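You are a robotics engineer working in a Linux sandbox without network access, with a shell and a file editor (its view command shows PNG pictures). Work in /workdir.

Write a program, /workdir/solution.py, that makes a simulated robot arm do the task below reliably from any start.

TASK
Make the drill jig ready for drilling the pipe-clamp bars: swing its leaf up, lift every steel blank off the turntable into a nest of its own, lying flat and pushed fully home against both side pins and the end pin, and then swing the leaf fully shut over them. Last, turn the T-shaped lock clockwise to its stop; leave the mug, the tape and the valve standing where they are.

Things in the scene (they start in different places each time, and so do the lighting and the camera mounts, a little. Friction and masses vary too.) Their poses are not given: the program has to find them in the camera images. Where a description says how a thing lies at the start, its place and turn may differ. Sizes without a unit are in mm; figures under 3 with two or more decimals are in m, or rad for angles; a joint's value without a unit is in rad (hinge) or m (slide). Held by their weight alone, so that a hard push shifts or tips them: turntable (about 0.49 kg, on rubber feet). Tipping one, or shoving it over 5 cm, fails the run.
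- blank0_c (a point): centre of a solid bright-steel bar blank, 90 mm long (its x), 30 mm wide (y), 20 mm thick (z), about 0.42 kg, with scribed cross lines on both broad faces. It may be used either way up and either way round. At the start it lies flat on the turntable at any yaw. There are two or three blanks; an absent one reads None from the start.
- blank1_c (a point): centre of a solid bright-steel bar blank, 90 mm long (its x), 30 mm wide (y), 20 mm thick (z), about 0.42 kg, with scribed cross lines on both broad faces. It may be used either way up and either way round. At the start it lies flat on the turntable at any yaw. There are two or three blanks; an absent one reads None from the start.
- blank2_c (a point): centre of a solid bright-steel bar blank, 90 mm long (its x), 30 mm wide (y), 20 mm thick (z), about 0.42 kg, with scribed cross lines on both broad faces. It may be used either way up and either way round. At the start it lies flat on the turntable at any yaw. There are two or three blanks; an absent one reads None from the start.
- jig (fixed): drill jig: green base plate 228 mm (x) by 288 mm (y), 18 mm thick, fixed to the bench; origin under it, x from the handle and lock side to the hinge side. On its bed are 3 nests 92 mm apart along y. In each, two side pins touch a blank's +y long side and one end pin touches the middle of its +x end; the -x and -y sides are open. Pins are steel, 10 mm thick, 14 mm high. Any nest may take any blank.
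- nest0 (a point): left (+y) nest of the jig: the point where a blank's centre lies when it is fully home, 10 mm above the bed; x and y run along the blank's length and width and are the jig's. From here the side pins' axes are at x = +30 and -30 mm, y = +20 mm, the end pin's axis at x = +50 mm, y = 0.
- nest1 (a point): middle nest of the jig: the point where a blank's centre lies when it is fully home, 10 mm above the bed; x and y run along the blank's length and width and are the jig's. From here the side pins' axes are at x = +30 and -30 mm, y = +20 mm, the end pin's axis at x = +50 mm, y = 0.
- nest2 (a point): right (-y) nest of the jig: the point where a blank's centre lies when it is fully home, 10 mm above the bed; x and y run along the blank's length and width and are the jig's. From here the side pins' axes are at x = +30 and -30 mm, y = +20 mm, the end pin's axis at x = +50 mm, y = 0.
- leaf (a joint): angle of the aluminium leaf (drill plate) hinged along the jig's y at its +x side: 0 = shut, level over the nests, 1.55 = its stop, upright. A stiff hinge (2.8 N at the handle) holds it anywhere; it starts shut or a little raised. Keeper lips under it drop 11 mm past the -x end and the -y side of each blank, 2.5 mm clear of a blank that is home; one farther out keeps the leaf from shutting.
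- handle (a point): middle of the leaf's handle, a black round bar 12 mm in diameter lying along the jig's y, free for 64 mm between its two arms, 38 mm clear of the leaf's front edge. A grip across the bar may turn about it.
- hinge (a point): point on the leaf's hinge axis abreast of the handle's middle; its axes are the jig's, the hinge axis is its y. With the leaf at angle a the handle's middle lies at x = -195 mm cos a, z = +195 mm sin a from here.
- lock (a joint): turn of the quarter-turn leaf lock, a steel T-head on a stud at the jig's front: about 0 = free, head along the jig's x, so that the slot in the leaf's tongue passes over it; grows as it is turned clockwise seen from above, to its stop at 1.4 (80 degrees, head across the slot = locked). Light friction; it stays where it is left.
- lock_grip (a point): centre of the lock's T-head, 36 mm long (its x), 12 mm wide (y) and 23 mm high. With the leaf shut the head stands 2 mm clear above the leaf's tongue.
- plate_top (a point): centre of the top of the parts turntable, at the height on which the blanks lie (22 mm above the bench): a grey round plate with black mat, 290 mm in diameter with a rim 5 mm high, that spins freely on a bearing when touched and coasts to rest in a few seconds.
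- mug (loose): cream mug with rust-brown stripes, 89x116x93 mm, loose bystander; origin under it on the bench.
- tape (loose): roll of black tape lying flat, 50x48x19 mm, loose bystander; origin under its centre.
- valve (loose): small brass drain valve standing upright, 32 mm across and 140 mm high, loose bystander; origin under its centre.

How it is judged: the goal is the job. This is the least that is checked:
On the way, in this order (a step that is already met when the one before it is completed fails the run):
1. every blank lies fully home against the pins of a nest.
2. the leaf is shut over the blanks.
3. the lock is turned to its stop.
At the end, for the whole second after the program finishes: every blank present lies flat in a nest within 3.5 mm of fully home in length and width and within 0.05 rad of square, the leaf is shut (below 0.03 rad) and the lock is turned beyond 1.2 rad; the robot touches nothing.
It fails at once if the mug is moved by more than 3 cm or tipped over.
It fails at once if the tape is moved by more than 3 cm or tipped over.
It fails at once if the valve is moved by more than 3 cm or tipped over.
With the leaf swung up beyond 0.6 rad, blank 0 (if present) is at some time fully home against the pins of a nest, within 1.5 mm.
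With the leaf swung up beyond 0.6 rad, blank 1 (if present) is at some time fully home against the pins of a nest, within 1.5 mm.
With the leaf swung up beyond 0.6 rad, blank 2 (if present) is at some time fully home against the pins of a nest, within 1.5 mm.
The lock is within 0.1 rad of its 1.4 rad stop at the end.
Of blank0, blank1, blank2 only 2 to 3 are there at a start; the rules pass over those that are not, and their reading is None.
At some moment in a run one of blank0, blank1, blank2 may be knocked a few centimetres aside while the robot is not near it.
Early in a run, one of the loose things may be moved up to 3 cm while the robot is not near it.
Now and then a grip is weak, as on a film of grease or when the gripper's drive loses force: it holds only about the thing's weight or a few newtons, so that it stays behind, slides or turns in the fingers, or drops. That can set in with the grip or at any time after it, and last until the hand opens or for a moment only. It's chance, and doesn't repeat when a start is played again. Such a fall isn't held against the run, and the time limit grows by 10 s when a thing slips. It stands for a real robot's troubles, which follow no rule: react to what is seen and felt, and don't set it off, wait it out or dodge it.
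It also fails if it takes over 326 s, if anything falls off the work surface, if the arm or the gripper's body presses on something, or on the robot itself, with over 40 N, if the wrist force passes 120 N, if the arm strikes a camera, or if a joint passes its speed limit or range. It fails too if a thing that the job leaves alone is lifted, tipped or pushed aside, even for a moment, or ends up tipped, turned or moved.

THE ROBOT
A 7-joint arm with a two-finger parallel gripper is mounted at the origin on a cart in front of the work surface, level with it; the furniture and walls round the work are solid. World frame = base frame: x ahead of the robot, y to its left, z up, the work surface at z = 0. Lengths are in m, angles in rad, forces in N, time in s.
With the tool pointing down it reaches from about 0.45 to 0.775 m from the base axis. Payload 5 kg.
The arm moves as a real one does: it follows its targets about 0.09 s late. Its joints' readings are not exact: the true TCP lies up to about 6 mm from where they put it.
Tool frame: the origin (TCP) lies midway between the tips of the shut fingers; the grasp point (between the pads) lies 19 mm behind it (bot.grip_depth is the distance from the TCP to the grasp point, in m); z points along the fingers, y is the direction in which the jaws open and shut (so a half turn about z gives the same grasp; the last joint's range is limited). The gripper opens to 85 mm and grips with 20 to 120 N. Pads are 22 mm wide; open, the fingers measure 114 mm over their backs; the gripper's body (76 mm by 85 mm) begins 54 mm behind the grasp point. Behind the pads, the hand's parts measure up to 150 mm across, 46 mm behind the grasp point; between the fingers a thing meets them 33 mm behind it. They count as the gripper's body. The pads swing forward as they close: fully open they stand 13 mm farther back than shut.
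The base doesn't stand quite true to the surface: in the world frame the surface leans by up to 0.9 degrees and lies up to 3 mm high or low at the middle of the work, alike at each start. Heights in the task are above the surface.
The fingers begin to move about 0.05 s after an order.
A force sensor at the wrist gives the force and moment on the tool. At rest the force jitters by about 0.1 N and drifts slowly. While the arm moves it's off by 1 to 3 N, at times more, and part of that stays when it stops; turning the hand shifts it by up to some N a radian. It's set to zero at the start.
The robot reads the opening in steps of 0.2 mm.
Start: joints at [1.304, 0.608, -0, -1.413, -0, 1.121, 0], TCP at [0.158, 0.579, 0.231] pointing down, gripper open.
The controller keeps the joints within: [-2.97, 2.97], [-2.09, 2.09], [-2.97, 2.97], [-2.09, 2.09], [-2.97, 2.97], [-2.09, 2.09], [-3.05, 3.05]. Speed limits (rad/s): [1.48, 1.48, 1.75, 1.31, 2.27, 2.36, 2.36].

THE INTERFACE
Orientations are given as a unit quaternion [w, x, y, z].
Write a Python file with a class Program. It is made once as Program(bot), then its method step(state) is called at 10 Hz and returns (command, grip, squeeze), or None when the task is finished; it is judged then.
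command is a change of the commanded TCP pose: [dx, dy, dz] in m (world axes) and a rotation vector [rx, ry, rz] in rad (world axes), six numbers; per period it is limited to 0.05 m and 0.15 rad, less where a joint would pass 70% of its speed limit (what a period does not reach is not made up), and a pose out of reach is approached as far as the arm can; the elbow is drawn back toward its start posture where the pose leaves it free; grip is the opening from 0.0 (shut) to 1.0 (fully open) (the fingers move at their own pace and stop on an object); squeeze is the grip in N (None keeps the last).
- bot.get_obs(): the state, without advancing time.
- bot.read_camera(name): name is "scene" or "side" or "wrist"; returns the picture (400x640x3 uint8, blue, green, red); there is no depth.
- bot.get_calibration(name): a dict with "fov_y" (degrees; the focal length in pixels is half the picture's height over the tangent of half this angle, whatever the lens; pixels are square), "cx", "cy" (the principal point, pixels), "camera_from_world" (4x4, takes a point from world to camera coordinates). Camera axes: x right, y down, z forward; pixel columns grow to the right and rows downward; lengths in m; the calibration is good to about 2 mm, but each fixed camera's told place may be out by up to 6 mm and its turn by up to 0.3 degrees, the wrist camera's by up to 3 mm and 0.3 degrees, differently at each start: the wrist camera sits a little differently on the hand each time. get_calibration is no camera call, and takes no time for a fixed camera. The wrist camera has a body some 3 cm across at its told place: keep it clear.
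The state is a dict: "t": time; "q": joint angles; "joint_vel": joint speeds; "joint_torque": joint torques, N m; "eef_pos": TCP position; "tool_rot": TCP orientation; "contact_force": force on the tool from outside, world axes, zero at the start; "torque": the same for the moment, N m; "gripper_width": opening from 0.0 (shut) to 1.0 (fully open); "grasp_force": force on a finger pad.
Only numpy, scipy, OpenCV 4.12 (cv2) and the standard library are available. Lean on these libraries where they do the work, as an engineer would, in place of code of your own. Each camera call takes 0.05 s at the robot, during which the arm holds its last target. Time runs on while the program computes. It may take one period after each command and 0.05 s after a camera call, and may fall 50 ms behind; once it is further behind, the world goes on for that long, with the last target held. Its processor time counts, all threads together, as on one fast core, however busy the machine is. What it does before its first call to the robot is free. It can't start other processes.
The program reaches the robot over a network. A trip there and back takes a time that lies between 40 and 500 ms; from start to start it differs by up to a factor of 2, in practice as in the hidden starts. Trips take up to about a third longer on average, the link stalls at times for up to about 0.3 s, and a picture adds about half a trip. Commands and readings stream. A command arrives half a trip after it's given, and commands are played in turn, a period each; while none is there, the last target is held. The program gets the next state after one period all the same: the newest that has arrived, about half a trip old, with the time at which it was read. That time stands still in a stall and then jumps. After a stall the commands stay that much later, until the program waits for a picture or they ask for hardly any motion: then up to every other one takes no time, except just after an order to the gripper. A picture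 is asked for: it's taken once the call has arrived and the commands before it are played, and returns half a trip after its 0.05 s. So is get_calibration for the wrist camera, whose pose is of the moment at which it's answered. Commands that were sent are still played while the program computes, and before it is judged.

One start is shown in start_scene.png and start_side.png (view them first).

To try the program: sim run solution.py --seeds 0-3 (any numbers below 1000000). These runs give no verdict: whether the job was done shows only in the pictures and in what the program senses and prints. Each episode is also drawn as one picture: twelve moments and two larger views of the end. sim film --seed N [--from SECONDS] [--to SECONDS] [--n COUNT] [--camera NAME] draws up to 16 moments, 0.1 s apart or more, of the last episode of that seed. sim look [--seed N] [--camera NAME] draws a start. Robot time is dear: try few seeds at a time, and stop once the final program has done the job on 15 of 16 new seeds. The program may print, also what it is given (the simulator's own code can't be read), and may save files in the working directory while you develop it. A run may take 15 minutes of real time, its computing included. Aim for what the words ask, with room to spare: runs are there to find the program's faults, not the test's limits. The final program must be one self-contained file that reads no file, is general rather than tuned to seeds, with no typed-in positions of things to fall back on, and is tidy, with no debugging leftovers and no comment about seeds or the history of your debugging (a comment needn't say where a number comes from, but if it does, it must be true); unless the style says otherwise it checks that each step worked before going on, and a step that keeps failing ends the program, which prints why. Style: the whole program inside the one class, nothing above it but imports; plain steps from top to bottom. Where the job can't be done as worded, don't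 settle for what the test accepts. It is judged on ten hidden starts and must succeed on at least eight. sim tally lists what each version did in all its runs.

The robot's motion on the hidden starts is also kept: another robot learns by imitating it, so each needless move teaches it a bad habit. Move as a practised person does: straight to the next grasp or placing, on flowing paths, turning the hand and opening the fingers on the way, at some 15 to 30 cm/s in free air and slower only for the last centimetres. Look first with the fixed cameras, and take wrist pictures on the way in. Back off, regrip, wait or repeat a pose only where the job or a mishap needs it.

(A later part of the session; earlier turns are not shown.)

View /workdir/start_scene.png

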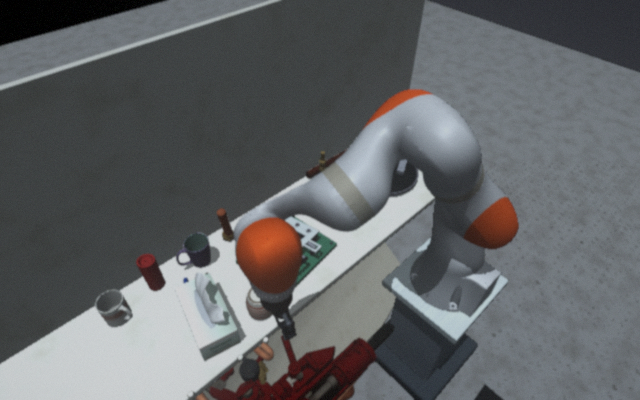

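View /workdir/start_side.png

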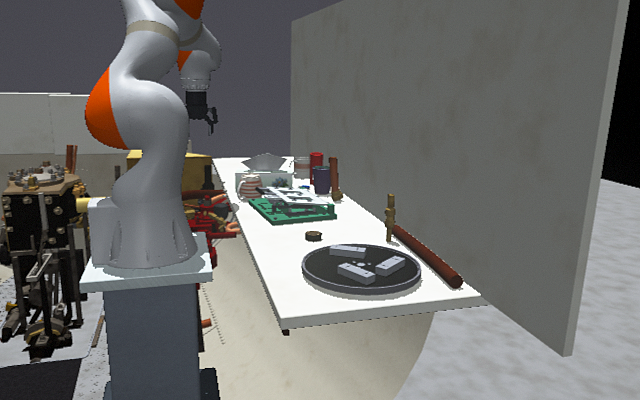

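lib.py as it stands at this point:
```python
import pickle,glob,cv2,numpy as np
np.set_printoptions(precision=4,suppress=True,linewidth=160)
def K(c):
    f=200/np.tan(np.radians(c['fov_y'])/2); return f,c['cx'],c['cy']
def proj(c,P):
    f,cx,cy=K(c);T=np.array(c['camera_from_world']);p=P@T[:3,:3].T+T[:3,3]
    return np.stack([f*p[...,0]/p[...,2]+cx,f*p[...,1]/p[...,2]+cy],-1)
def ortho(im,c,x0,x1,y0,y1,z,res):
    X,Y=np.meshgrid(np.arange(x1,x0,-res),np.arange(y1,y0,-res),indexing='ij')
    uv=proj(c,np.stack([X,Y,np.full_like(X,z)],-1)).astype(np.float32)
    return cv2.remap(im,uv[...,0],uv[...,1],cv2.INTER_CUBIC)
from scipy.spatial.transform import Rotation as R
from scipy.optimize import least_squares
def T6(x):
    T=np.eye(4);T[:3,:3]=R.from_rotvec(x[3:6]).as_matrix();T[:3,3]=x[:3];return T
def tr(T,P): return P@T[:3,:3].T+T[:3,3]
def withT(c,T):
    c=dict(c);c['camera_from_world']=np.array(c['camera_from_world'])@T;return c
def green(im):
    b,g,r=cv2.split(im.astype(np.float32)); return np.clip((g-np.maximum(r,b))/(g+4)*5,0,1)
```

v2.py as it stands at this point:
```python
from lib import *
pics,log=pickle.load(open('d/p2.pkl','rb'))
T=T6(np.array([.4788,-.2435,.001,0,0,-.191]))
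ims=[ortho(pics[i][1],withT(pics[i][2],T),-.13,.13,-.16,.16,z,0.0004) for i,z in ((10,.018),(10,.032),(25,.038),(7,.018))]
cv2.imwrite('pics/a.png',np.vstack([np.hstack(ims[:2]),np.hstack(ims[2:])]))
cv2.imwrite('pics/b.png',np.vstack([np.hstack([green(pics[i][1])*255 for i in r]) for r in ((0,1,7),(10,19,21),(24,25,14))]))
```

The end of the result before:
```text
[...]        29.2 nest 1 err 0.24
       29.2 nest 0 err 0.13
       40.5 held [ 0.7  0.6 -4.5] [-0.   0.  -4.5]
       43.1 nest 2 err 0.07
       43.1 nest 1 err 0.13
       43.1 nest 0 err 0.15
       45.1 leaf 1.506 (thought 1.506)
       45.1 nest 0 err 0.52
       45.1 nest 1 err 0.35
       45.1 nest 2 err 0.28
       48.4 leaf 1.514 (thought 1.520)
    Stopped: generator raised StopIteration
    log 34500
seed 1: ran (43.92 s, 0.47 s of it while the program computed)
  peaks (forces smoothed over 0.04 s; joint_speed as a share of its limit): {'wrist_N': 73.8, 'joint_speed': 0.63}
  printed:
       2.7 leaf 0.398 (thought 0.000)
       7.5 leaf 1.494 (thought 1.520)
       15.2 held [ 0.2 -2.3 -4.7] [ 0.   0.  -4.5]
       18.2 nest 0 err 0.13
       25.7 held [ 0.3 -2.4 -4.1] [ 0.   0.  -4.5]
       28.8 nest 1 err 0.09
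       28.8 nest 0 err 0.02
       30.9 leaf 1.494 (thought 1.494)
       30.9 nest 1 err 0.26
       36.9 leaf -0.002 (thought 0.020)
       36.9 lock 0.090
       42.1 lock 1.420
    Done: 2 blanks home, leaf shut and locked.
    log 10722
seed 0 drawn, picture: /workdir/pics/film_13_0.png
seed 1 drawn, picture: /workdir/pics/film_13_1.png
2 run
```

```bash
cd /workdir; cat > lg.py <<'E'
from lib import *
import sys
P,L=pickle.load(open('d/r%s.pkl'%sys.argv[1],'rb'))
if len(sys.argv)>3 and sys.argv[2]!='p':
    for l in L:
        s=l['st']
        if float(sys.argv[2])<=s['t']<=float(sys.argv[3]):
            Rj=l['jig'][:3,:3].T
            print('%.2f'%s['t'],l['w'][-34:],np.round(tr(np.linalg.inv(l['jig']),l['hand'][:3])*1000,1),'%.2f'%l['hand'][3],np.round(Rj@(s['eef_pos']-l['hand'][:3])*1000,1),'F',np.round(Rj@s['contact_force'],1),'Tz %.2f w %.1f g %.0f q3 %.2f q7 %.2f'%(s['torque'][2],s['gripper_width']*85,s['grasp_force'],s['q'][2],s['q'][6]))
elif len(sys.argv)>2:
    idx=[int(a) for a in sys.argv[3:]] or range(len(P))
    ims=[]
    for i in idx:
        im=P[i]['im'].copy();cv2.putText(im,'%d %.1f %s'%(i,P[i]['t'],P[i]['by']),(5,390),0,.6,(0,255,255));ims.append(im)
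    n=4 if len(ims)>9 else 3 if len(ims)>4 else 2
    ims+=[ims[0]*0]*(-len(ims)%n);o=np.vstack([np.hstack(ims[i:i+n]) for i in range(0,len(ims),n)])
    cv2.imwrite('pics/a.png',cv2.resize(o,None,fx=.75,fy=.75,interpolation=cv2.INTER_AREA) if n==4 else o)
else:
    import itertools
    for w,g in itertools.groupby(L,key=lambda l:l['w']):
        g=list(g);print('%5.1f %3d %-55s Fmax %4.0f cpu %.2f'%(g[0]['st']['t'],len(g),w,max(np.linalg.norm(l['st']['contact_force']) for l in g),max(l['cpu'] for l in g)))
E
python3 lg.py 34500; python3 lg.py 34500 44 51; python3 lg.py 10722 3.5 7.5;python3 lg.py 10722 31 44; python3 lg.py 10722 p
```

View /workdir/pics/a.png

View /workdir/pics/film_13_1.png

```text
  0.0  37 first_look_at_jig/follow                                Fmax    3 cpu 0.06
  3.9   2 first_look_at_jig/look/hold                             Fmax    3 cpu 0.02
  4.3  15 open_leaf/swing_leaf/descend/follow                     Fmax    3 cpu 0.10
  5.8   4 open_leaf/swing_leaf/grip/hold                          Fmax    8 cpu 0.00
  6.2  21 open_leaf/swing_leaf                                    Fmax   58 cpu 0.00
  8.3   3 open_leaf/swing_leaf/release/hold                       Fmax    8 cpu 0.00
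  8.6   7 open_leaf/follow                                        Fmax    3 cpu 0.00
  9.3   1 open_leaf/look/hold                                     Fmax    2 cpu 0.00
  9.4  19 load_blanks/survey/travel/follow                        Fmax    4 cpu 0.10
 11.6   1 load_blanks/survey/look/hold                            Fmax    1 cpu 0.00
 11.7  12 load_blanks/pick_blank/travel/follow                    Fmax    4 cpu 0.09
 13.1   1 load_blanks/pick_blank/look/hold                        Fmax    2 cpu 0.00
 13.2   9 load_blanks/pick_blank/descend/follow                   Fmax    3 cpu 0.02
 14.3   4 load_blanks/pick_blank/grip/hold                        Fmax    7 cpu 0.00
 14.7  24 load_blanks/place_blank/travel/follow                   Fmax    9 cpu 0.03
 17.1   1 load_blanks/place_blank/look/hold                       Fmax    5 cpu 0.00
 17.2   9 load_blanks/place_blank/seat/follow                     Fmax    6 cpu 0.04
 18.3   1 load_blanks/place_blank/seat/hold                       Fmax    6 cpu 0.00
 18.4   2 load_blanks/place_blank/seat                            Fmax    7 cpu 0.00
 18.6   2 load_blanks/place_blank/release/hold                    Fmax   12 cpu 0.00
 18.8  10 load_blanks/place_blank/follow                          Fmax    3 cpu 0.00
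 19.8   1 load_blanks/place_blank/look/hold                       Fmax    1 cpu 0.00
 19.9  20 load_blanks/pick_blank/travel/follow                    Fmax    4 cpu 0.07
 22.1   1 load_blanks/pick_blank/look/hold                        Fmax    1 cpu 0.00
 22.1   9 load_blanks/pick_blank/descend/follow                   Fmax    3 cpu 0.03
 23.5   4 load_blanks/pick_blank/grip/hold                        Fmax   12 cpu 0.00
 23.9  21 load_blanks/place_blank/travel/follow                   Fmax    9 cpu 0.03
 26.0   1 load_blanks/place_blank/look/hold                       Fmax    5 cpu 0.00
 26.1   9 load_blanks/place_blank/seat/follow                     Fmax    5 cpu 0.04
 27.3   1 load_blanks/place_blank/seat/hold                       Fmax    4 cpu 0.00
 27.4   3 load_blanks/place_blank/seat                            Fmax    7 cpu 0.00
 27.7   4 load_blanks/place_blank/release/hold                    Fmax   17 cpu 0.00
 28.1  10 load_blanks/place_blank/follow                          Fmax    3 cpu 0.00
 29.1   1 load_blanks/place_blank/look/hold                       Fmax    2 cpu 0.00
 29.2  31 load_blanks/pick_blank/travel/follow                    Fmax    3 cpu 0.08
 32.8   1 load_blanks/pick_blank/look/hold                        Fmax    1 cpu 0.00
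 32.9  11 load_blanks/search_for_blanks/survey/travel/follow      Fmax    3 cpu 0.04
 34.3   1 load_blanks/search_for_blanks/survey/look/hold          Fmax    1 cpu 0.00
 34.4  11 load_blanks/pick_blank/travel/follow                    Fmax    3 cpu 0.02
 35.7   1 load_blanks/pick_blank/look/hold                        Fmax    1 cpu 0.00
 35.8   9 load_blanks/pick_blank/descend/follow                   Fmax    3 cpu 0.02
 36.9   4 load_blanks/pick_blank/grip/hold                        Fmax    8 cpu 0.00
 37.3  31 load_blanks/place_blank/travel/follow                   Fmax    7 cpu 0.03
 40.4   1 load_blanks/place_blank/look/hold                       Fmax    4 cpu 0.00
 40.5   9 load_blanks/place_blank/seat/follow                     Fmax    5 cpu 0.05
 41.7   1 load_blanks/place_blank/seat/hold                       Fmax    7 cpu 0.00
 41.8   2 load_blanks/place_blank/release/hold                    Fmax    9 cpu 0.00
 42.0  10 load_blanks/place_blank/follow                          Fmax    3 cpu 0.00
 43.0   1 load_blanks/place_blank/look/hold                       Fmax    1 cpu 0.00
 43.1  17 shut_leaf/travel/follow                                 Fmax    4 cpu 0.07
 45.0   1 shut_leaf/look/hold                                     Fmax    2 cpu 0.00
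 45.1   7 open_leaf/swing_leaf/descend/follow                     Fmax    3 cpu 0.10
 46.1   5 open_leaf/swing_leaf/grip/hold                          Fmax    2 cpu 0.00
 46.6   7 open_leaf/swing_leaf                                    Fmax    4 cpu 0.00
 47.3   3 open_leaf/swing_leaf/release/hold                       Fmax    4 cpu 0.00
 47.6   7 open_leaf/follow                                        Fmax    2 cpu 0.00
 48.3   1 open_leaf/look/hold                                     Fmax    2 cpu 0.00
 48.4   1                                                         Fmax    2 cpu 0.07
44.02 shut_leaf/travel/follow [-31.3  46.2 214.8] -2.49 [ -3.8  -0.  -24.8] F [-2.1 -1.4  2.8] Tz 0.01 w 40.0 g 0 q3 -0.13 q7 2.32
44.12 shut_leaf/travel/follow [-19.1  46.2 225.6] -2.36 [-18.   0. -29.] F [-0.9 -0.8 -1.1] Tz -0.00 w 40.0 g 0 q3 -0.11 q7 2.25
44.22 shut_leaf/travel/follow [ -0.8  46.2 236.3] -2.23 [-34.9   0.  -30.6] F [-0.8 -1.4 -0.5] Tz -0.00 w 40.0 g 0 q3 -0.08 q7 2.15
44.33 shut_leaf/travel/follow [ 20.   46.2 245.8] -2.11 [-47.8  -0.  -28.5] F [-2.4 -1.7 -0.6] Tz -0.01 w 40.0 g 0 q3 -0.05 q7 2.03
44.42 shut_leaf/travel/follow [ 40.9  46.3 255. ] -2.00 [-55.1  -0.  -27. ] F [-2.2 -0.5 -0.3] Tz 0.00 w 40.0 g 0 q3 -0.02 q7 1.91
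44.52 shut_leaf/travel/follow [ 60.9  46.3 263.9] -1.89 [-56.5  -0.1 -25.5] F [ 0.2 -0.8  0.1] Tz -0.02 w 40.0 g 0 q3 0.01 q7 1.81
44.62 shut_leaf/travel/follow [ 73.4  46.3 269.4] -1.82 [-50.1  -0.  -22.3] F [ 0.3 -2.1 -0.3] Tz -0.04 w 40.0 g 0 q3 0.03 q7 1.72
44.72 shut_leaf/travel/follow [ 79.5  46.3 272.1] -1.79 [-35.6   0.  -15.8] F [ 1.  -2.1 -0.9] Tz -0.01 w 40.0 g 0 q3 0.05 q7 1.62
44.82 shut_leaf/travel/follow [ 81.9  46.3 273.2] -1.77 [-19.8   0.   -8.8] F [ 0.7 -1.   0. ] Tz -0.02 w 40.0 g 0 q3 0.07 q7 1.53
44.92 shut_leaf/travel/follow [ 82.4  46.3 273.4] -1.77 [-8.1  0.  -3.6] F [ 0.7 -1.1  0.2] Tz -0.00 w 40.0 g 0 q3 0.08 q7 1.48
45.02 shut_leaf/look/hold [ 82.4  46.3 273.4] -1.77 [-2.9  0.1 -1.4] F [ 0.8 -1.7  0.9] Tz -0.00 w 40.0 g 0 q3 0.09 q7 1.45
45.12 pen_leaf/swing_leaf/descend/follow [ 84.6  45.5 269.9] -1.77 [ 0.4 -0.4  3.3] F [ 0.2 -1.9 -0.1] Tz -0.02 w 40.0 g 0 q3 0.09 q7 1.44
45.53 pen_leaf/swing_leaf/descend/follow [ 82.6  46.2 257. ] -1.77 [ 3.1 -1.1 16.5] F [ 0.  -2.1  0.7] Tz -0.01 w 40.0 g 0 q3 0.08 q7 1.43
45.56 pen_leaf/swing_leaf/descend/follow [ 82.4  46.1 241.4] -1.77 [ 3.1 -1.  31.6] F [-0.1 -2.3  0.7] Tz -0.01 w 38.4 g 0 q3 0.08 q7 1.43
45.73 pen_leaf/swing_leaf/descend/follow [ 82.4  46.1 231. ] -1.77 [ 0.9 -0.1 29.7] F [-1.  -1.2 -0.1] Tz 0.00 w 38.0 g 0 q3 0.08 q7 1.43
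45.84 pen_leaf/swing_leaf/descend/follow [ 82.4  46.  225.8] -1.77 [ 0.3  0.1 21. ] F [ 0.2 -1.9 -0.7] Tz -0.00 w 38.0 g 0 q3 0.07 q7 1.43
45.94 pen_leaf/swing_leaf/descend/follow [ 82.4  46.  223.8] -1.77 [-0.   0.1 11. ] F [ 0.2 -1.7 -2.4] Tz -0.02 w 38.0 g 0 q3 0.07 q7 1.43
46.04 pen_leaf/swing_leaf/descend/follow [ 82.4  46.  223.4] -1.77 [-0.   0.   4.5] F [ 0.6 -1.9 -1.2] Tz -0.02 w 38.0 g 0 q3 0.07 q7 1.43
46.13 open_leaf/swing_leaf/grip/hold [ 82.4  46.  223.4] -1.77 [-0.1  0.   1.4] F [-0.2 -1.6 -0.2] Tz -0.03 w 38.0 g 0 q3 0.07 q7 1.43
46.24 open_leaf/swing_leaf/grip/hold [ 82.4  46.  223.4] -1.77 [-0.  -0.   0.2] F [-0.1 -2.  -0. ] Tz -0.05 w 38.0 g 0 q3 0.06 q7 1.43
46.34 open_leaf/swing_leaf/grip/hold [ 82.4  46.  223.4] -1.77 [-0. -0.  0.] F [-0.5 -1.7 -0.3] Tz -0.01 w 25.9 g 0 q3 0.06 q7 1.43
46.42 open_leaf/swing_leaf/grip/hold [ 82.4  46.  223.4] -1.77 [-0. -0.  0.] F [-0.2 -1.6 -0.2] Tz -0.02 w 13.7 g 0 q3 0.06 q7 1.43
46.54 open_leaf/swing_leaf/grip/hold [ 82.4  46.  223.4] -1.77 [ 0.  -0.   0.1] F [-0.6 -1.4  1.3] Tz -0.06 w 11.0 g 26 q3 0.06 q7 1.42
46.63 open_leaf/swing_leaf [ 82.5  46.  223.4] -1.77 [-0.1 -0.   0. ] F [-0.3 -1.7  1.5] Tz -0.04 w 11.0 g 26 q3 0.05 q7 1.42
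46.73 open_leaf/swing_leaf [ 82.8  46.  223.5] -1.77 [-0.4 -0.  -0. ] F [-0.1 -1.8  1.3] Tz -0.06 w 11.0 g 26 q3 0.05 q7 1.42
46.83 open_leaf/swing_leaf [ 83.4  46.  223.5] -1.77 [-1.  -0.  -0.1] F [-1.7 -1.5  1.5] Tz -0.03 w 11.0 g 26 q3 0.05 q7 1.42
46.94 open_leaf/swing_leaf [ 84.1  46.  223.6] -1.77 [-1.6 -0.  -0.1] F [-3.4 -1.3  1.8] Tz -0.05 w 11.0 g 26 q3 0.05 q7 1.42
47.03 open_leaf/swing_leaf [ 84.7  46.  223.7] -1.77 [-1.7 -0.  -0.2] F [-3.3 -1.1  1.5] Tz -0.04 w 11.0 g 26 q3 0.05 q7 1.42
47.10 open_leaf/swing_leaf [ 85.   46.  223.7] -1.77 [-1.7 -0.  -0.2] F [-3.4 -1.1  1.5] Tz -0.04 w 11.0 g 26 q3 0.05 q7 1.42
47.23 open_leaf/swing_leaf [ 85.1  46.  223.7] -1.77 [-1.  -0.  -0.1] F [-3.7 -1.2  1. ] Tz -0.04 w 11.0 g 26 q3 0.04 q7 1.42
47.34 open_leaf/swing_leaf/release/hold [ 85.1  46.  223.7] -1.77 [-0.5 -0.  -0.1] F [-3.6 -1.6  0.6] Tz -0.03 w 11.0 g 25 q3 0.04 q7 1.42
47.44 open_leaf/swing_leaf/release/hold [ 85.1  46.  223.7] -1.77 [-0.4 -0.  -0.1] F [-3.5 -1.5  0.3] Tz -0.05 w 11.0 g 25 q3 0.04 q7 1.42
47.52 open_leaf/swing_leaf/release/hold [ 85.1  46.  223.7] -1.77 [-0.1 -0.  -0. ] F [ 0.2 -1.4 -0.2] Tz -0.01 w 19.4 g 0 q3 0.04 q7 1.42
47.63 open_leaf/follow [ 85.1  46.1 227.4] -1.77 [-0.  -0.  -3.6] F [-0.1 -1.6 -0. ] Tz 0.01 w 35.5 g 0 q3 0.04 q7 1.42
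47.73 open_leaf/follow [ 85.2  46.2 240.4] -1.77 [ -0.1  -0.1 -16.7] F [-0.2 -1.7 -0.4] Tz -0.01 w 38.0 g 0 q3 0.04 q7 1.42
47.83 open_leaf/follow [ 85.2  46.3 257.7] -1.77 [ -0.2  -0.2 -32.1] F [ 0.2 -1.3 -1.2] Tz -0.03 w 38.0 g 0 q3 0.04 q7 1.42
47.94 open_leaf/follow [ 85.2  46.4 269.7] -1.77 [ -0.2  -0.2 -34.7] F [ 0.9 -1.4 -1.1] Tz -0.02 w 38.0 g 0 q3 0.04 q7 1.42
48.03 open_leaf/follow [ 85.2  46.4 275.8] -1.77 [ -0.1  -0.2 -26.9] F [ 0.2 -1.1  0.9] Tz -0.03 w 38.0 g 0 q3 0.03 q7 1.41
48.13 open_leaf/follow [ 85.3  46.4 278.2] -1.77 [  0.1  -0.2 -14.9] F [ 0.  -1.9  0.9] Tz -0.02 w 38.0 g 0 q3 0.03 q7 1.41
48.23 open_leaf/follow [ 85.3  46.4 278.7] -1.77 [ 0.1 -0.1 -6.3] F [-0.4 -2.2  0.4] Tz -0.01 w 38.0 g 0 q3 0.03 q7 1.41
48.34 open_leaf/look/hold [ 85.3  46.4 278.7] -1.77 [ 0.1 -0.  -1.7] F [ 0.2 -1.5  0.1] Tz -0.02 w 38.0 g 0 q3 0.03 q7 1.41
48.43  [ 85.4  46.4 278.4] -1.77 [ 0.  -0.  -0.3] F [ 0.2 -1.6 -0.2] Tz -0.00 w 38.0 g 0 q3 0.03 q7 1.41
3.59 pen_leaf/swing_leaf/descend/follow [-84.8  45.9 111.8] 1.74 [ 0.3  0.3 37.2] F [ 0.2  0.4 -3.3] Tz -0.02 w 38.0 g 0 q3 -0.03 q7 -1.15
3.69 pen_leaf/swing_leaf/descend/follow [-84.7  45.9 106.8] 1.74 [-0.   0.2 21.6] F [-0.3 -0.  -3. ] Tz 0.01 w 38.0 g 0 q3 -0.03 q7 -1.15
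3.78 pen_leaf/swing_leaf/descend/follow [-84.7  45.9 104.8] 1.74 [-0.1  0.1 11.6] F [ 0.8  0.8 -1.2] Tz 0.01 w 38.0 g 0 q3 -0.03 q7 -1.15
3.89 pen_leaf/swing_leaf/descend/follow [-84.7  45.9 104.4] 1.74 [-0.1 -0.   4.4] F [ 0.2  0.2 -0.6] Tz 0.01 w 38.0 g 0 q3 -0.03 q7 -1.15
3.99 open_leaf/swing_leaf/grip/hold [-84.7  45.9 104.4] 1.74 [-0.1 -0.   1.2] F [-0.1  0.4 -0.5] Tz 0.01 w 38.0 g 0 q3 -0.03 q7 -1.15
4.08 open_leaf/swing_leaf/grip/hold [-84.7  45.9 104.4] 1.74 [-0.  -0.   0.2] F [ 0.2  0.5 -0.2] Tz -0.01 w 38.0 g 0 q3 -0.03 q7 -1.15
4.19 open_leaf/swing_leaf/grip/hold [-84.7  45.9 104.4] 1.74 [-0. -0.  0.] F [ 0.2  0.5 -0.2] Tz 0.00 w 25.9 g 0 q3 -0.03 q7 -1.15
4.29 open_leaf/swing_leaf/grip/hold [-84.7  45.9 104.4] 1.74 [1.7 0.1 0.2] F [ 45.   -7.  -24.5] Tz -0.07 w 11.6 g 22 q3 -0.03 q7 -1.15
4.39 open_leaf/swing_leaf [-84.1  45.8 104.7] 1.74 [ 1.7  0.1 -0. ] F [ 29.9  -3.7 -16.4] Tz -0.07 w 11.0 g 25 q3 -0.03 q7 -1.15
4.49 open_leaf/swing_leaf [-82.6  45.8 106.8] 1.74 [ 0.2  0.1 -2.1] F [ 29.9  -3.4 -16.6] Tz -0.07 w 11.0 g 25 q3 -0.03 q7 -1.15
4.59 open_leaf/swing_leaf [-79.7  45.7 112. ] 1.74 [-2.5  0.1 -7.1] F [ 25.1  -1.9 -17.2] Tz -0.05 w 11.0 g 25 q3 -0.03 q7 -1.15
4.69 open_leaf/swing_leaf [-75.   45.7 120.5] 1.74 [ -6.6   0.2 -14.4] F [ 19.    0.2 -15.4] Tz -0.04 w 11.0 g 25 q3 -0.03 q7 -1.15
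4.79 open_leaf/swing_leaf [-68.2  45.7 131.7] 1.74 [-11.8   0.1 -21.8] F [ 14.    1.6 -13.8] Tz -0.04 w 11.0 g 25 q3 -0.02 q7 -1.15
4.89 open_leaf/swing_leaf [-59.5  45.8 144.1] 1.74 [-17.1   0.  -27.2] F [  5.5   2.4 -10.3] Tz -0.06 w 11.0 g 25 q3 -0.02 q7 -1.16
4.99 open_leaf/swing_leaf [-49.8  45.8 156.2] 1.74 [-21.6  -0.  -29.5] F [-5.1  2.7 -4.2] Tz -0.03 w 11.0 g 26 q3 -0.03 q7 -1.16
5.09 open_leaf/swing_leaf [-39.2  45.9 167.7] 1.74 [-25.2  -0.1 -29.4] F [-16.4   3.3   3.6] Tz -0.07 w 11.0 g 26 q3 -0.03 q7 -1.17
5.19 open_leaf/swing_leaf [-27.9  45.9 178.5] 1.74 [-28.   -0.1 -28. ] F [-27.1   2.4  14.3] Tz -0.07 w 11.0 g 28 q3 -0.03 q7 -1.18
5.28 open_leaf/swing_leaf [-15.8  45.9 188.4] 1.74 [-31.3  -0.1 -27.1] F [-36.6   1.4  23.4] Tz -0.08 w 11.0 g 29 q3 -0.03 q7 -1.18
5.39 open_leaf/swing_leaf [ -3.2  45.9 197.6] 1.74 [-32.5  -0.  -24. ] F [-44.4  -0.1  36.5] Tz -0.08 w 11.0 g 30 q3 -0.03 q7 -1.19
5.49 open_leaf/swing_leaf [ 10.1  45.9 205.8] 1.74 [-34.2   0.1 -21.7] F [-47.5  -1.6  48.9] Tz -0.05 w 11.0 g 31 q3 -0.03 q7 -1.20
5.59 open_leaf/swing_leaf [ 24.   45.8 212.9] 1.74 [-35.5   0.2 -18.9] F [-38.9  -2.6  46.9] Tz -0.04 w 11.0 g 31 q3 -0.03 q7 -1.21
5.69 open_leaf/swing_leaf [ 38.6  45.8 218.5] 1.74 [-35.9   0.2 -15.8] F [-25.1  -2.2  32.6] Tz -0.07 w 11.0 g 29 q3 -0.03 q7 -1.22
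5.79 open_leaf/swing_leaf [ 53.1  45.8 222.5] 1.74 [-35.9   0.2 -12.4] F [-10.2   0.7   9.2] Tz -0.06 w 11.0 g 26 q3 -0.03 q7 -1.23
5.89 open_leaf/swing_leaf [ 65.9  45.8 225. ] 1.74 [-34.2   0.2  -8.9] F [-10.4   2.2  10.7] Tz -0.05 w 11.0 g 27 q3 -0.03 q7 -1.24
5.99 open_leaf/swing_leaf [ 75.6  45.8 226.3] 1.74 [-29.3   0.2  -5.5] F [-8.1  2.1  6. ] Tz -0.02 w 11.0 g 26 q3 -0.03 q7 -1.24
6.09 open_leaf/swing_leaf [ 81.5  45.9 226.8] 1.74 [-21.6   0.2  -3. ] F [-4.8  3.4  4.4] Tz -0.03 w 11.0 g 26 q3 -0.03 q7 -1.25
6.18 open_leaf/swing_leaf [ 84.   45.9 227.1] 1.74 [-13.9   0.2  -1.5] F [-4.5  3.5  4.5] Tz -0.01 w 11.0 g 26 q3 -0.03 q7 -1.26
6.29 open_leaf/swing_leaf [ 84.5  46.  227.2] 1.74 [-6.2  0.1 -0.6] F [-3.9  3.7  2.8] Tz -0.03 w 11.0 g 26 q3 -0.03 q7 -1.26
6.39 open_leaf/swing_leaf/release/hold [ 84.5  46.  227.2] 1.74 [-2.2  0.2 -0.2] F [-4.5  3.2  4. ] Tz -0.01 w 11.0 g 26 q3 -0.03 q7 -1.26
6.48 open_leaf/swing_leaf/release/hold [ 84.5  46.  227.2] 1.74 [-0.8  0.2 -0. ] F [-4.5  2.4  5.1] Tz -0.03 w 11.0 g 26 q3 -0.03 q7 -1.26
6.59 open_leaf/swing_leaf/release/hold [ 84.5  46.  227.2] 1.74 [-0.  0. -0.] F [ 0.8  0.4 -0.2] Tz -0.02 w 21.8 g 0 q3 -0.02 q7 -1.26
6.69 open_leaf/follow [ 84.5  46.  230.8] 1.74 [ 0.  -0.  -3.6] F [0.7 0.6 0.3] Tz -0.00 w 36.5 g 0 q3 -0.02 q7 -1.26
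6.79 open_leaf/follow [ 84.5  46.1 243.8] 1.74 [  0.   -0.1 -16.6] F [ 0.9  0.4 -0.8] Tz 0.01 w 38.0 g 0 q3 -0.02 q7 -1.26
6.89 open_leaf/follow [ 84.5  46.2 261.2] 1.74 [ -0.   -0.3 -31.8] F [ 0.3  0.  -2. ] Tz -0.01 w 38.0 g 0 q3 -0.02 q7 -1.26
6.99 open_leaf/follow [ 84.5  46.3 273.1] 1.74 [ -0.1  -0.3 -34.7] F [ 0.4  0.2 -1.6] Tz -0.02 w 38.0 g 0 q3 -0.02 q7 -1.26
7.09 open_leaf/follow [ 84.5  46.4 279.2] 1.74 [  0.   -0.2 -25.6] F [0.2 0.7 0.5] Tz -0.02 w 38.0 g 0 q3 -0.02 q7 -1.26
7.19 open_leaf/follow [ 84.5  46.4 281.6] 1.74 [  0.1  -0.1 -13.9] F [-0.1  0.6  1. ] Tz -0.01 w 38.0 g 0 q3 -0.02 q7 -1.26
7.29 open_leaf/follow [ 84.5  46.4 282.2] 1.74 [ 0.1 -0.  -5.8] F [ 0.2 -0.4  0.9] Tz 0.01 w 38.0 g 0 q3 -0.02 q7 -1.26
7.39 open_leaf/look/hold [ 84.5  46.4 282.2] 1.74 [ 0.1 -0.  -1.7] F [ 0.  -0.1  0.4] Tz -0.02 w 38.0 g 0 q3 -0.02 q7 -1.26
7.49 load_blanks/survey/travel/follow [ 82.7  43.3 280.5] 1.74 [ 1.   3.6 -0.2] F [0.1 0.4 0.1] Tz 0.01 w 38.0 g 0 q3 -0.02 q7 -1.26
31.32 hut_leaf/swing_leaf/descend/follow [ 80.2  46.4 256.2] 1.74 [ 4.2 -0.2 15.9] F [0.6 0.5 0.9] Tz -0.01 w 40.0 g 0 q3 -0.15 q7 -1.32
31.42 hut_leaf/swing_leaf/descend/follow [ 80.   46.2 241. ] 1.74 [ 3.3 -0.  28.6] F [0.5 0.1 1.9] Tz -0.01 w 38.0 g 0 q3 -0.15 q7 -1.32
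31.52 hut_leaf/swing_leaf/descend/follow [ 80.   46.1 230.7] 1.74 [ 1.5  0.2 30.6] F [-0.2  0.8  1.3] Tz -0.00 w 38.0 g 0 q3 -0.14 q7 -1.32
31.62 hut_leaf/swing_leaf/descend/follow [ 80.   46.  225.6] 1.74 [ 0.3  0.3 21.9] F [ 0.5  0.6 -1.2] Tz -0.01 w 38.0 g 0 q3 -0.14 q7 -1.31
31.72 hut_leaf/swing_leaf/descend/follow [ 80.   46.  223.7] 1.74 [-0.   0.1 11.7] F [-0.2  0.1 -0.8] Tz -0.01 w 38.0 g 0 q3 -0.13 q7 -1.31
31.82 hut_leaf/swing_leaf/descend/follow [ 80.   46.  223.2] 1.74 [-0.   0.   4.8] F [ 0.   0.4 -0. ] Tz -0.01 w 38.0 g 0 q3 -0.12 q7 -1.31
31.92 shut_leaf/swing_leaf/grip/hold [ 80.   46.  223.2] 1.74 [-0.1 -0.   1.4] F [ 0.7  0.5 -0.7] Tz -0.01 w 38.0 g 0 q3 -0.12 q7 -1.31
32.02 shut_leaf/swing_leaf/grip/hold [ 80.   46.  223.2] 1.74 [-0.  -0.   0.2] F [ 0.5  0.6 -0.1] Tz -0.01 w 38.0 g 0 q3 -0.11 q7 -1.31
32.11 shut_leaf/swing_leaf/grip/hold [ 80.   46.  223.2] 1.74 [-0. -0.  0.] F [0.5 0.3 0.2] Tz 0.01 w 28.6 g 0 q3 -0.11 q7 -1.31
32.22 shut_leaf/swing_leaf/grip/hold [ 80.   46.  223.2] 1.74 [ 0.2 -0.   0. ] F [ 4.4  0.6 -1.9] Tz -0.00 w 12.4 g 1 q3 -0.11 q7 -1.31
32.31 shut_leaf/swing_leaf/grip/hold [ 80.   46.  223.2] 1.74 [ 0.1 -0.   0.1] F [1.7 0.3 1.1] Tz -0.01 w 11.0 g 25 q3 -0.10 q7 -1.30
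32.41 shut_leaf/swing_leaf [ 79.4  46.  223.2] 1.74 [ 0.7 -0.   0.1] F [1.6 0.3 1.2] Tz -0.02 w 11.0 g 25 q3 -0.10 q7 -1.30
32.52 shut_leaf/swing_leaf [ 76.8  46.  223. ] 1.74 [3.3 0.  0.3] F [1.7 0.2 1.2] Tz -0.02 w 11.0 g 25 q3 -0.09 q7 -1.30
32.62 shut_leaf/swing_leaf [ 70.9  46.  222.4] 1.74 [ 9.  -0.   0.9] F [3.2 0.4 0.1] Tz -0.01 w 11.0 g 25 q3 -0.09 q7 -1.30
32.72 shut_leaf/swing_leaf [ 61.   46.  220.9] 1.74 [17.  -0.   2.2] F [ 4.   0.4 -0.9] Tz -0.02 w 11.0 g 25 q3 -0.09 q7 -1.30
32.82 shut_leaf/swing_leaf [ 47.9  46.  218. ] 1.74 [25.7  0.   4.6] F [ 5.9  1.5 -4. ] Tz -0.02 w 11.0 g 25 q3 -0.08 q7 -1.29
32.92 shut_leaf/swing_leaf [ 33.2  46.  213.7] 1.74 [32.4 -0.   7.8] F [ 6.1  0.3 -0.6] Tz -0.03 w 11.0 g 25 q3 -0.08 q7 -1.29
33.02 shut_leaf/swing_leaf [ 18.2  46.  208.1] 1.74 [35.8 -0.  11.3] F [ 3.8 -0.8  4.3] Tz -0.02 w 11.0 g 25 q3 -0.08 q7 -1.28
33.12 shut_leaf/swing_leaf [  3.8  45.9 201.2] 1.74 [36.3 -0.  14.5] F [ 3.1 -2.   2.4] Tz -0.01 w 11.0 g 25 q3 -0.07 q7 -1.27
33.22 shut_leaf/swing_leaf [-10.   45.9 193.3] 1.74 [35.2 -0.  17.4] F [ 3.2 -2.7  3.6] Tz -0.03 w 11.0 g 25 q3 -0.07 q7 -1.26
33.32 shut_leaf/swing_leaf [-23.1  45.8 184.1] 1.74 [33.7 -0.  20.2] F [ 3.  -3.6  3.3] Tz -0.04 w 11.0 g 25 q3 -0.06 q7 -1.25
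33.42 shut_leaf/swing_leaf [-35.4  45.8 174. ] 1.74 [31.9 -0.  22.8] F [ 2.4 -3.   2.7] Tz -0.04 w 11.0 g 25 q3 -0.06 q7 -1.24
33.52 shut_leaf/swing_leaf [-46.9  45.7 162.9] 1.74 [29.9 -0.  25.3] F [ 2.4 -3.5  2.7] Tz -0.04 w 11.0 g 24 q3 -0.06 q7 -1.23
33.61 shut_leaf/swing_leaf [-57.4  45.7 150.8] 1.74 [28.8  0.  28.5] F [ 1.9 -3.4  3.1] Tz -0.03 w 11.0 g 24 q3 -0.05 q7 -1.22
33.72 shut_leaf/swing_leaf [-66.8  45.6 138. ] 1.74 [25.4  0.  29.8] F [ 2.8 -3.2  2.8] Tz -0.02 w 11.0 g 24 q3 -0.05 q7 -1.21
33.82 shut_leaf/swing_leaf [-75.2  45.5 124.4] 1.74 [22.8  0.  31.7] F [ 3.4 -3.7  1.5] Tz -0.05 w 11.0 g 24 q3 -0.05 q7 -1.20
33.92 shut_leaf/swing_leaf [-82.4  45.5 110.1] 1.74 [20.2  0.  33.4] F [ 2.8 -4.1  1.9] Tz -0.04 w 11.0 g 23 q3 -0.04 q7 -1.19
34.02 shut_leaf/swing_leaf [-88.4  45.4  95.4] 1.74 [17.4  0.1 34.9] F [ 4.5 -4.1  0.5] Tz -0.03 w 11.0 g 23 q3 -0.04 q7 -1.19
34.12 shut_leaf/swing_leaf [-93.2  45.3  80.1] 1.74 [14.5  0.1 36.2] F [ 5.8 -3.6 -0.5] Tz -0.05 w 11.0 g 23 q3 -0.04 q7 -1.18
34.22 shut_leaf/swing_leaf [-96.5  45.3  65.1] 1.74 [11.5  0.1 36.8] F [ 7.8 -4.3 -1.2] Tz -0.04 w 11.0 g 22 q3 -0.03 q7 -1.18
34.32 shut_leaf/swing_leaf [-98.4  45.2  51.8] 1.74 [ 8.3  0.1 35. ] F [10.  -4.8 -0.7] Tz -0.07 w 11.0 g 22 q3 -0.03 q7 -1.17
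34.42 shut_leaf/swing_leaf [-99.2  45.1  41.9] 1.74 [ 5.4  0.2 30. ] F [12.8 -3.8 -1.9] Tz -0.08 w 11.0 g 22 q3 -0.03 q7 -1.17
34.52 shut_leaf/swing_leaf [-99.2  45.1  35.9] 1.74 [ 3.2  0.2 22.1] F [16.4 -3.8 -0.3] Tz -0.08 w 11.0 g 22 q3 -0.03 q7 -1.17
34.62 shut_leaf/swing_leaf [-99.1  45.   33.3] 1.74 [ 2.   0.2 13.4] F [18.3 -3.4  0.3] Tz -0.07 w 11.0 g 22 q3 -0.02 q7 -1.17
34.71 shut_leaf/swing_leaf [-98.8  44.9  32.7] 1.74 [1.5 0.3 6.9] F [18.1 -3.7  0.4] Tz -0.08 w 11.0 g 22 q3 -0.02 q7 -1.17
34.82 shut_leaf/swing_leaf/release/hold [-98.8  44.9  32.7] 1.74 [1.6 0.3 2.4] F [11.9 -4.1 41.5] Tz -0.05 w 11.0 g 26 q3 -0.02 q7 -1.17
34.92 shut_leaf/swing_leaf/release/hold [-98.8  44.9  32.7] 1.74 [1.7 0.4 1.4] F [ 5.5 -4.1 54.8] Tz -0.02 w 11.0 g 27 q3 -0.02 q7 -1.17
35.02 shut_leaf/swing_leaf/release/hold [-98.8  44.9  32.7] 1.74 [0.2 0.  0.2] F [-0.2 -0.1 -0. ] Tz -0.01 w 21.8 g 0 q3 -0.02 q7 -1.17
35.12 shut_leaf/travel/follow [-98.8  45.   36.6] 1.74 [ 0.  -0.  -3.8] F [0.3 0.2 0.3] Tz 0.00 w 36.5 g 0 q3 -0.02 q7 -1.17
35.22 shut_leaf/travel/follow [-98.8  44.9  50.6] 1.74 [ -0.1  -0.  -17.8] F [ 0.2  0.3 -0.6] Tz -0.01 w 38.0 g 0 q3 -0.02 q7 -1.17
35.32 shut_leaf/travel/follow [-98.5  44.2  74.7] 1.72 [ -0.4   0.8 -39.6] F [ 0.9 -0.1 -2.5] Tz 0.00 w 38.0 g 0 q3 -0.02 q7 -1.17
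35.42 shut_leaf/travel/follow [-97.7  41.4 102.5] 1.67 [ -1.2   3.5 -57.6] F [ 1.1  1.4 -2.3] Tz 0.01 w 38.0 g 0 q3 -0.02 q7 -1.16
35.52 shut_leaf/travel/follow [-96.1  34.6 126.1] 1.55 [ -2.6   9.8 -61.6] F [ 0.9 -0.3 -0.9] Tz -0.00 w 38.0 g 0 q3 -0.03 q7 -1.15
35.62 shut_leaf/travel/follow [-94.2  26.9 134.3] 1.41 [ -3.6  15.6 -43.9] F [0.1 0.6 1. ] Tz -0.02 w 38.0 g 0 q3 -0.04 q7 -1.12
35.71 shut_leaf/travel/follow [-92.3  19.  135.1] 1.28 [ -4.2  18.8 -21.5] F [-0.  -0.8  2.8] Tz 0.01 w 38.0 g 0 q3 -0.06 q7 -1.06
35.82 shut_leaf/travel/follow [-90.4  11.2 135.2] 1.14 [-4.2 19.  -5. ] F [ 0.5 -0.1  2.3] Tz 0.00 w 38.0 g 0 q3 -0.10 q7 -0.96
35.92 shut_leaf/travel/follow [-88.6   3.4 135.3] 1.01 [-4.3 19.1 -0.8] F [-0.4  0.6  1.7] Tz 0.01 w 38.0 g 0 q3 -0.14 q7 -0.86
36.02 shut_leaf/travel/follow [-86.7  -4.5 135.3] 0.87 [-4.5 19.1 -0.2] F [-0.3 -0.3 -0.4] Tz -0.01 w 38.0 g 0 q3 -0.17 q7 -0.76
36.12 shut_leaf/travel/follow [-84.8 -12.3 135.4] 0.74 [-4.5 19.1 -0.2] F [-1.1 -0.1 -0.2] Tz -0.01 w 38.0 g 0 q3 -0.20 q7 -0.66
36.21 shut_leaf/travel/follow [-83.  -20.1 135.5] 0.60 [-4.7 19.7 -0.2] F [-0.  -0.2 -1. ] Tz -0.01 w 38.0 g 0 q3 -0.23 q7 -0.57
36.32 shut_leaf/travel/follow [-81.1 -28.  135.6] 0.47 [-4.5 19.1 -0.2] F [ 0.2 -0.4 -0.8] Tz 0.00 w 38.0 g 0 q3 -0.26 q7 -0.46
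36.42 shut_leaf/travel/follow [-79.2 -35.8 135.7] 0.33 [-4.5 19.1 -0.2] F [ 0.2 -1.3 -0.4] Tz 0.01 w 38.0 g 0 q3 -0.28 q7 -0.36
36.52 shut_leaf/travel/follow [-77.7 -42.  135.8] 0.23 [-4.2 17.5 -0.2] F [-0.3 -0.2 -0.4] Tz 0.02 w 38.0 g 0 q3 -0.31 q7 -0.26
36.62 shut_leaf/travel/follow [-77.1 -44.5 135.8] 0.18 [-2.9 12.2 -0.2] F [-1.1 -0.  -0.2] Tz 0.01 w 38.0 g 0 q3 -0.34 q7 -0.16
36.72 shut_leaf/travel/follow [-77.  -45.1 135.8] 0.17 [-1.4  5.9 -0.1] F [-0.1 -0.6 -0.1] Tz -0.00 w 38.0 g 0 q3 -0.36 q7 -0.07
36.82 shut_leaf/look/hold [-77.  -45.1 135.8] 0.17 [-0.4  1.8 -0. ] F [-0.8 -0.4 -0.6] Tz 0.00 w 38.0 g 0 q3 -0.37 q7 -0.02
36.92 turn_lock/descend/follow [-78.2 -48.5 134.7] 0.16 [-0.3 -0.3  2.8] F [-0.9 -0.4  0.2] Tz -0.03 w 38.0 g 0 q3 -0.38 q7 0.00
37.30 turn_lock/descend/follow [-77.5 -46.5 123.2] 0.11 [-0.9 -2.6 14.3] F [-0.5  0.   0.7] Tz 0.00 w 38.0 g 0 q3 -0.36 q7 0.02
37.40 turn_lock/descend/follow [-77.  -45.4 102.8] 0.08 [-1.1 -3.3 32.6] F [-0.1  0.6  2. ] Tz 0.01 w 35.9 g 0 q3 -0.36 q7 0.02
37.50 turn_lock/descend/follow [-77.  -45.7  82.2] 0.08 [-0.5 -1.6 45.6] F [0.1 1.  2.8] Tz 0.00 w 35.9 g 0 q3 -0.36 q7 0.05
37.60 turn_lock/descend/follow [-77.  -45.9  69.6] 0.08 [ 0.1  0.1 41.8] F [0.2 1.3 1.1] Tz -0.00 w 35.9 g 0 q3 -0.35 q7 0.07
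37.70 turn_lock/descend/follow [-77. -46.  62.] 0.08 [ 0.1  0.5 29.3] F [-0.5  0.6 -1. ] Tz 0.01 w 35.9 g 0 q3 -0.32 q7 0.07
37.79 turn_lock/descend/follow [-77.  -46.   57.9] 0.08 [-0.1  0.3 18.6] F [-0.2  0.4 -1.5] Tz 0.00 w 35.9 g 0 q3 -0.31 q7 0.06
37.90 turn_lock/descend/follow [-77.  -46.   56.2] 0.08 [-0.1  0.1  9.3] F [-0.5  0.3 -1.1] Tz -0.01 w 35.9 g 0 q3 -0.29 q7 0.05
37.99 turn_lock/descend/follow [-77.  -46.1  55.8] 0.08 [-0.1  0.   4.6] F [-0.4  0.2 -0.6] Tz -0.00 w 35.9 g 0 q3 -0.27 q7 0.05
38.10 turn_lock/grip/hold [-77.  -46.1  55.8] 0.08 [-0.1 -0.   1.4] F [-0.4  0.1 -0.1] Tz 0.01 w 35.9 g 0 q3 -0.27 q7 0.06
38.20 turn_lock/grip/hold [-77.  -46.1  55.8] 0.08 [-0.  -0.   0.3] F [-0.1  0.2 -0.1] Tz -0.00 w 35.9 g 0 q3 -0.26 q7 0.05
38.30 turn_lock/grip/hold [-77.  -46.1  55.8] 0.08 [-0. -0.  0.] F [-0.3  0.2 -0. ] Tz -0.01 w 26.5 g 0 q3 -0.26 q7 0.05
38.40 turn_lock/grip/hold [-77.  -46.1  55.8] 0.08 [-0.1 -0.7  0. ] F [ -7.  -48.5  28.2] Tz -0.05 w 12.0 g 25 q3 -0.27 q7 0.05
38.50 turn_lock/turn_to_stop [-77.2 -46.9  55.8] 0.07 [ 0.  -0.7  0.1] F [ -5.3 -28.3  19.3] Tz -0.08 w 11.4 g 26 q3 -0.27 q7 0.05
38.60 turn_lock/turn_to_stop [-77.3 -47.7  55.8] 0.03 [0.1 0.2 0.1] F [ -5.2 -27.7  19.4] Tz -0.08 w 11.4 g 26 q3 -0.27 q7 0.05
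38.70 turn_lock/turn_to_stop [-77.4 -48.3  55.8] -0.04 [0.2 0.6 0.1] F [ -4.3 -19.   16.8] Tz 0.03 w 11.4 g 26 q3 -0.27 q7 0.06
38.80 turn_lock/turn_to_stop [-77.4 -48.5  55.8] -0.15 [0.2 0.6 0.1] F [-2.1 -8.1 13. ] Tz 0.04 w 11.4 g 26 q3 -0.27 q7 0.08
38.90 turn_lock/turn_to_stop [-77.4 -48.4  55.8] -0.27 [0.2 0.4 0.1] F [-1.8  3.2  7.7] Tz 0.10 w 11.4 g 25 q3 -0.28 q7 0.13
38.92 turn_lock/turn_to_stop [-77.5 -48.3  55.8] -0.38 [0.2 0.2 0.1] F [-1.5  4.6  7.7] Tz 0.07 w 11.4 g 25 q3 -0.28 q7 0.14
38.92 turn_lock/turn_to_stop [-77.5 -48.3  55.8] -0.50 [0.2 0.2 0.1] F [-1.5  4.6  7.7] Tz 0.07 w 11.4 g 25 q3 -0.28 q7 0.14
39.20 turn_lock/turn_to_stop [-77.4 -47.9  55.8] -0.62 [0.2 0.1 0.2] F [-0.2 11.1  5.1] Tz 0.08 w 11.4 g 25 q3 -0.30 q7 0.24
39.30 turn_lock/turn_to_stop [-77.4 -47.5  55.8] -0.73 [ 0.2 -0.3  0.2] F [ 0.  12.6  5.2] Tz 0.09 w 11.4 g 25 q3 -0.31 q7 0.28
39.40 turn_lock/turn_to_stop [-77.4 -47.1  55.8] -0.85 [ 0.2 -0.6  0.2] F [ 0.8 14.9  3.5] Tz 0.07 w 11.4 g 25 q3 -0.33 q7 0.36
39.50 turn_lock/turn_to_stop [-77.3 -46.6  55.8] -0.97 [ 0.2 -0.8  0.2] F [ 2.6 16.   2.5] Tz 0.09 w 11.4 g 25 q3 -0.35 q7 0.46
39.60 turn_lock/turn_to_stop [-77.1 -46.1  55.8] -1.07 [ 0.1 -1.1  0.2] F [ 4.3 16.3  0.1] Tz 0.08 w 11.4 g 24 q3 -0.37 q7 0.56
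39.70 turn_lock/turn_to_stop [-76.9 -45.6  55.8] -1.15 [ 0.  -1.3  0.2] F [ 5.7 15.5 -1.2] Tz 0.09 w 11.4 g 24 q3 -0.39 q7 0.66
39.80 turn_lock/turn_to_stop [-76.7 -45.2  55.8] -1.19 [-0.1 -1.5  0.2] F [ 7.3 13.8 -2.1] Tz 0.06 w 11.4 g 24 q3 -0.41 q7 0.76
39.85 turn_lock/turn_to_stop [-76.4 -44.8  55.8] -1.20 [-0.2 -1.7  0.2] F [ 7.1 11.1 -3.4] Tz 0.07 w 11.4 g 24 q3 -0.42 q7 0.80
40.00 turn_lock/turn_to_stop [-76.1 -44.7  55.8] -1.21 [-0.2 -1.5  0.2] F [ 8.9  5.1 -5.5] Tz 0.07 w 11.4 g 24 q3 -0.45 q7 0.95
40.10 turn_lock/turn_to_stop [-75.8 -44.7  55.8] -1.22 [-0.3 -1.3  0.2] F [ 8.1 -0.  -4.3] Tz 0.04 w 11.4 g 24 q3 -0.47 q7 1.03
40.20 turn_lock/turn_to_stop [-75.6 -44.8  55.8] -1.23 [-0.4 -1.   0.1] F [ 7.2 -4.8 -2.3] Tz 0.05 w 11.4 g 25 q3 -0.47 q7 1.10
40.30 turn_lock/turn_to_stop [-75.4 -45.1  55.8] -1.25 [-0.4 -0.6  0.1] F [  5.6 -10.2   0. ] Tz 0.04 w 11.4 g 25 q3 -0.47 q7 1.14
40.40 turn_lock/turn_to_stop [-75.3 -45.5  55.8] -1.26 [-0.4 -0.1  0.1] F [  2.8 -13.7   4.3] Tz 0.03 w 11.4 g 25 q3 -0.46 q7 1.17
40.50 turn_lock/turn_to_stop [-75.2 -45.9  55.8] -1.27 [-0.4  0.3  0.1] F [  0.6 -15.1   7.4] Tz 0.06 w 11.4 g 26 q3 -0.44 q7 1.19
40.60 turn_lock/turn_to_stop [-75.3 -46.4  55.8] -1.28 [-0.3  0.7  0.1] F [ -1.3 -14.7  10. ] Tz 0.04 w 11.4 g 26 q3 -0.43 q7 1.21
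40.69 turn_lock/release/hold [-75.3 -46.4  55.8] -1.28 [-0.2  0.7  0.1] F [ -3.3 -13.   11.6] Tz 0.28 w 11.4 g 27 q3 -0.42 q7 1.23
40.80 turn_lock/release/hold [-75.3 -46.4  55.8] -1.28 [-0.2  0.6  0.1] F [-4.3 -8.9 12.7] Tz 0.55 w 11.4 g 29 q3 -0.41 q7 1.25
40.90 turn_lock/release/hold [-75.3 -46.4  55.8] -1.28 [-0.1  0.4  0.1] F [-4.4 -4.2 13.2] Tz 0.71 w 11.4 g 33 q3 -0.40 q7 1.27
41.00 turn_lock/release/hold [-75.3 -46.4  55.8] -1.28 [-0.1  0.2  0.1] F [-4.3  0.6 12.4] Tz 0.86 w 11.4 g 37 q3 -0.40 q7 1.29
41.10 turn_lock/release/hold [-75.3 -46.4  55.8] -1.28 [-0.1  0.1  0. ] F [-0.8  0.6 -0. ] Tz -0.01 w 17.3 g 0 q3 -0.39 q7 1.30
41.20 turn_lock/follow [-75.3 -46.3  59.4] -1.28 [-0.  -0.1 -3.6] F [-0.4  1.   0.5] Tz -0.01 w 32.0 g 0 q3 -0.38 q7 1.31
41.29 turn_lock/follow [-75.3 -46.1  72.3] -1.28 [  0.   -0.3 -16.5] F [-0.4  1.   0.3] Tz -0.02 w 34.1 g 0 q3 -0.38 q7 1.31
41.39 turn_lock/follow [-75.3 -45.8  94.6] -1.28 [ -0.   -0.5 -38.8] F [-0.7  1.1  0. ] Tz 0.00 w 34.1 g 0 q3 -0.38 q7 1.31
41.46 turn_lock/follow [-75.3 -45.5 115. ] -1.28 [  0.   -0.8 -59.2] F [-0.5  0.8  0.6] Tz -0.01 w 34.1 g 0 q3 -0.38 q7 1.31
41.59 turn_lock/follow [-75.3 -45.4 126.8] -1.28 [ -0.1  -1.  -70.1] F [-0.8  0.7 -0.5] Tz -0.01 w 34.1 g 0 q3 -0.38 q7 1.31
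41.70 turn_lock/follow [-75.3 -45.3 132.9] -1.28 [ -0.1  -1.  -69.7] F [-0.9  1.5 -1.3] Tz 0.00 w 34.1 g 0 q3 -0.39 q7 1.32
41.80 turn_lock/follow [-75.3 -45.3 135.2] -1.28 [ -0.1  -0.8 -57. ] F [-1.   0.9 -1.2] Tz -0.02 w 34.1 g 0 q3 -0.42 q7 1.33
41.90 turn_lock/follow [-75.3 -45.3 135.8] -1.28 [  0.2  -0.4 -36.6] F [-0.3  1.2  0.1] Tz -0.02 w 34.1 g 0 q3 -0.44 q7 1.36
42.00 turn_lock/look/hold [-75.3 -45.3 135.8] -1.28 [  0.3  -0.1 -18.8] F [-0.5  1.4  1.6] Tz -0.01 w 34.1 g 0 q3 -0.47 q7 1.38
42.10  [-78.2 -44.5 136.4] -1.28 [ 0.2 -0.  -8.1] F [-1.   0.7  1.1] Tz -0.01 w 34.1 g 0 q3 -0.47 q7 1.39
```

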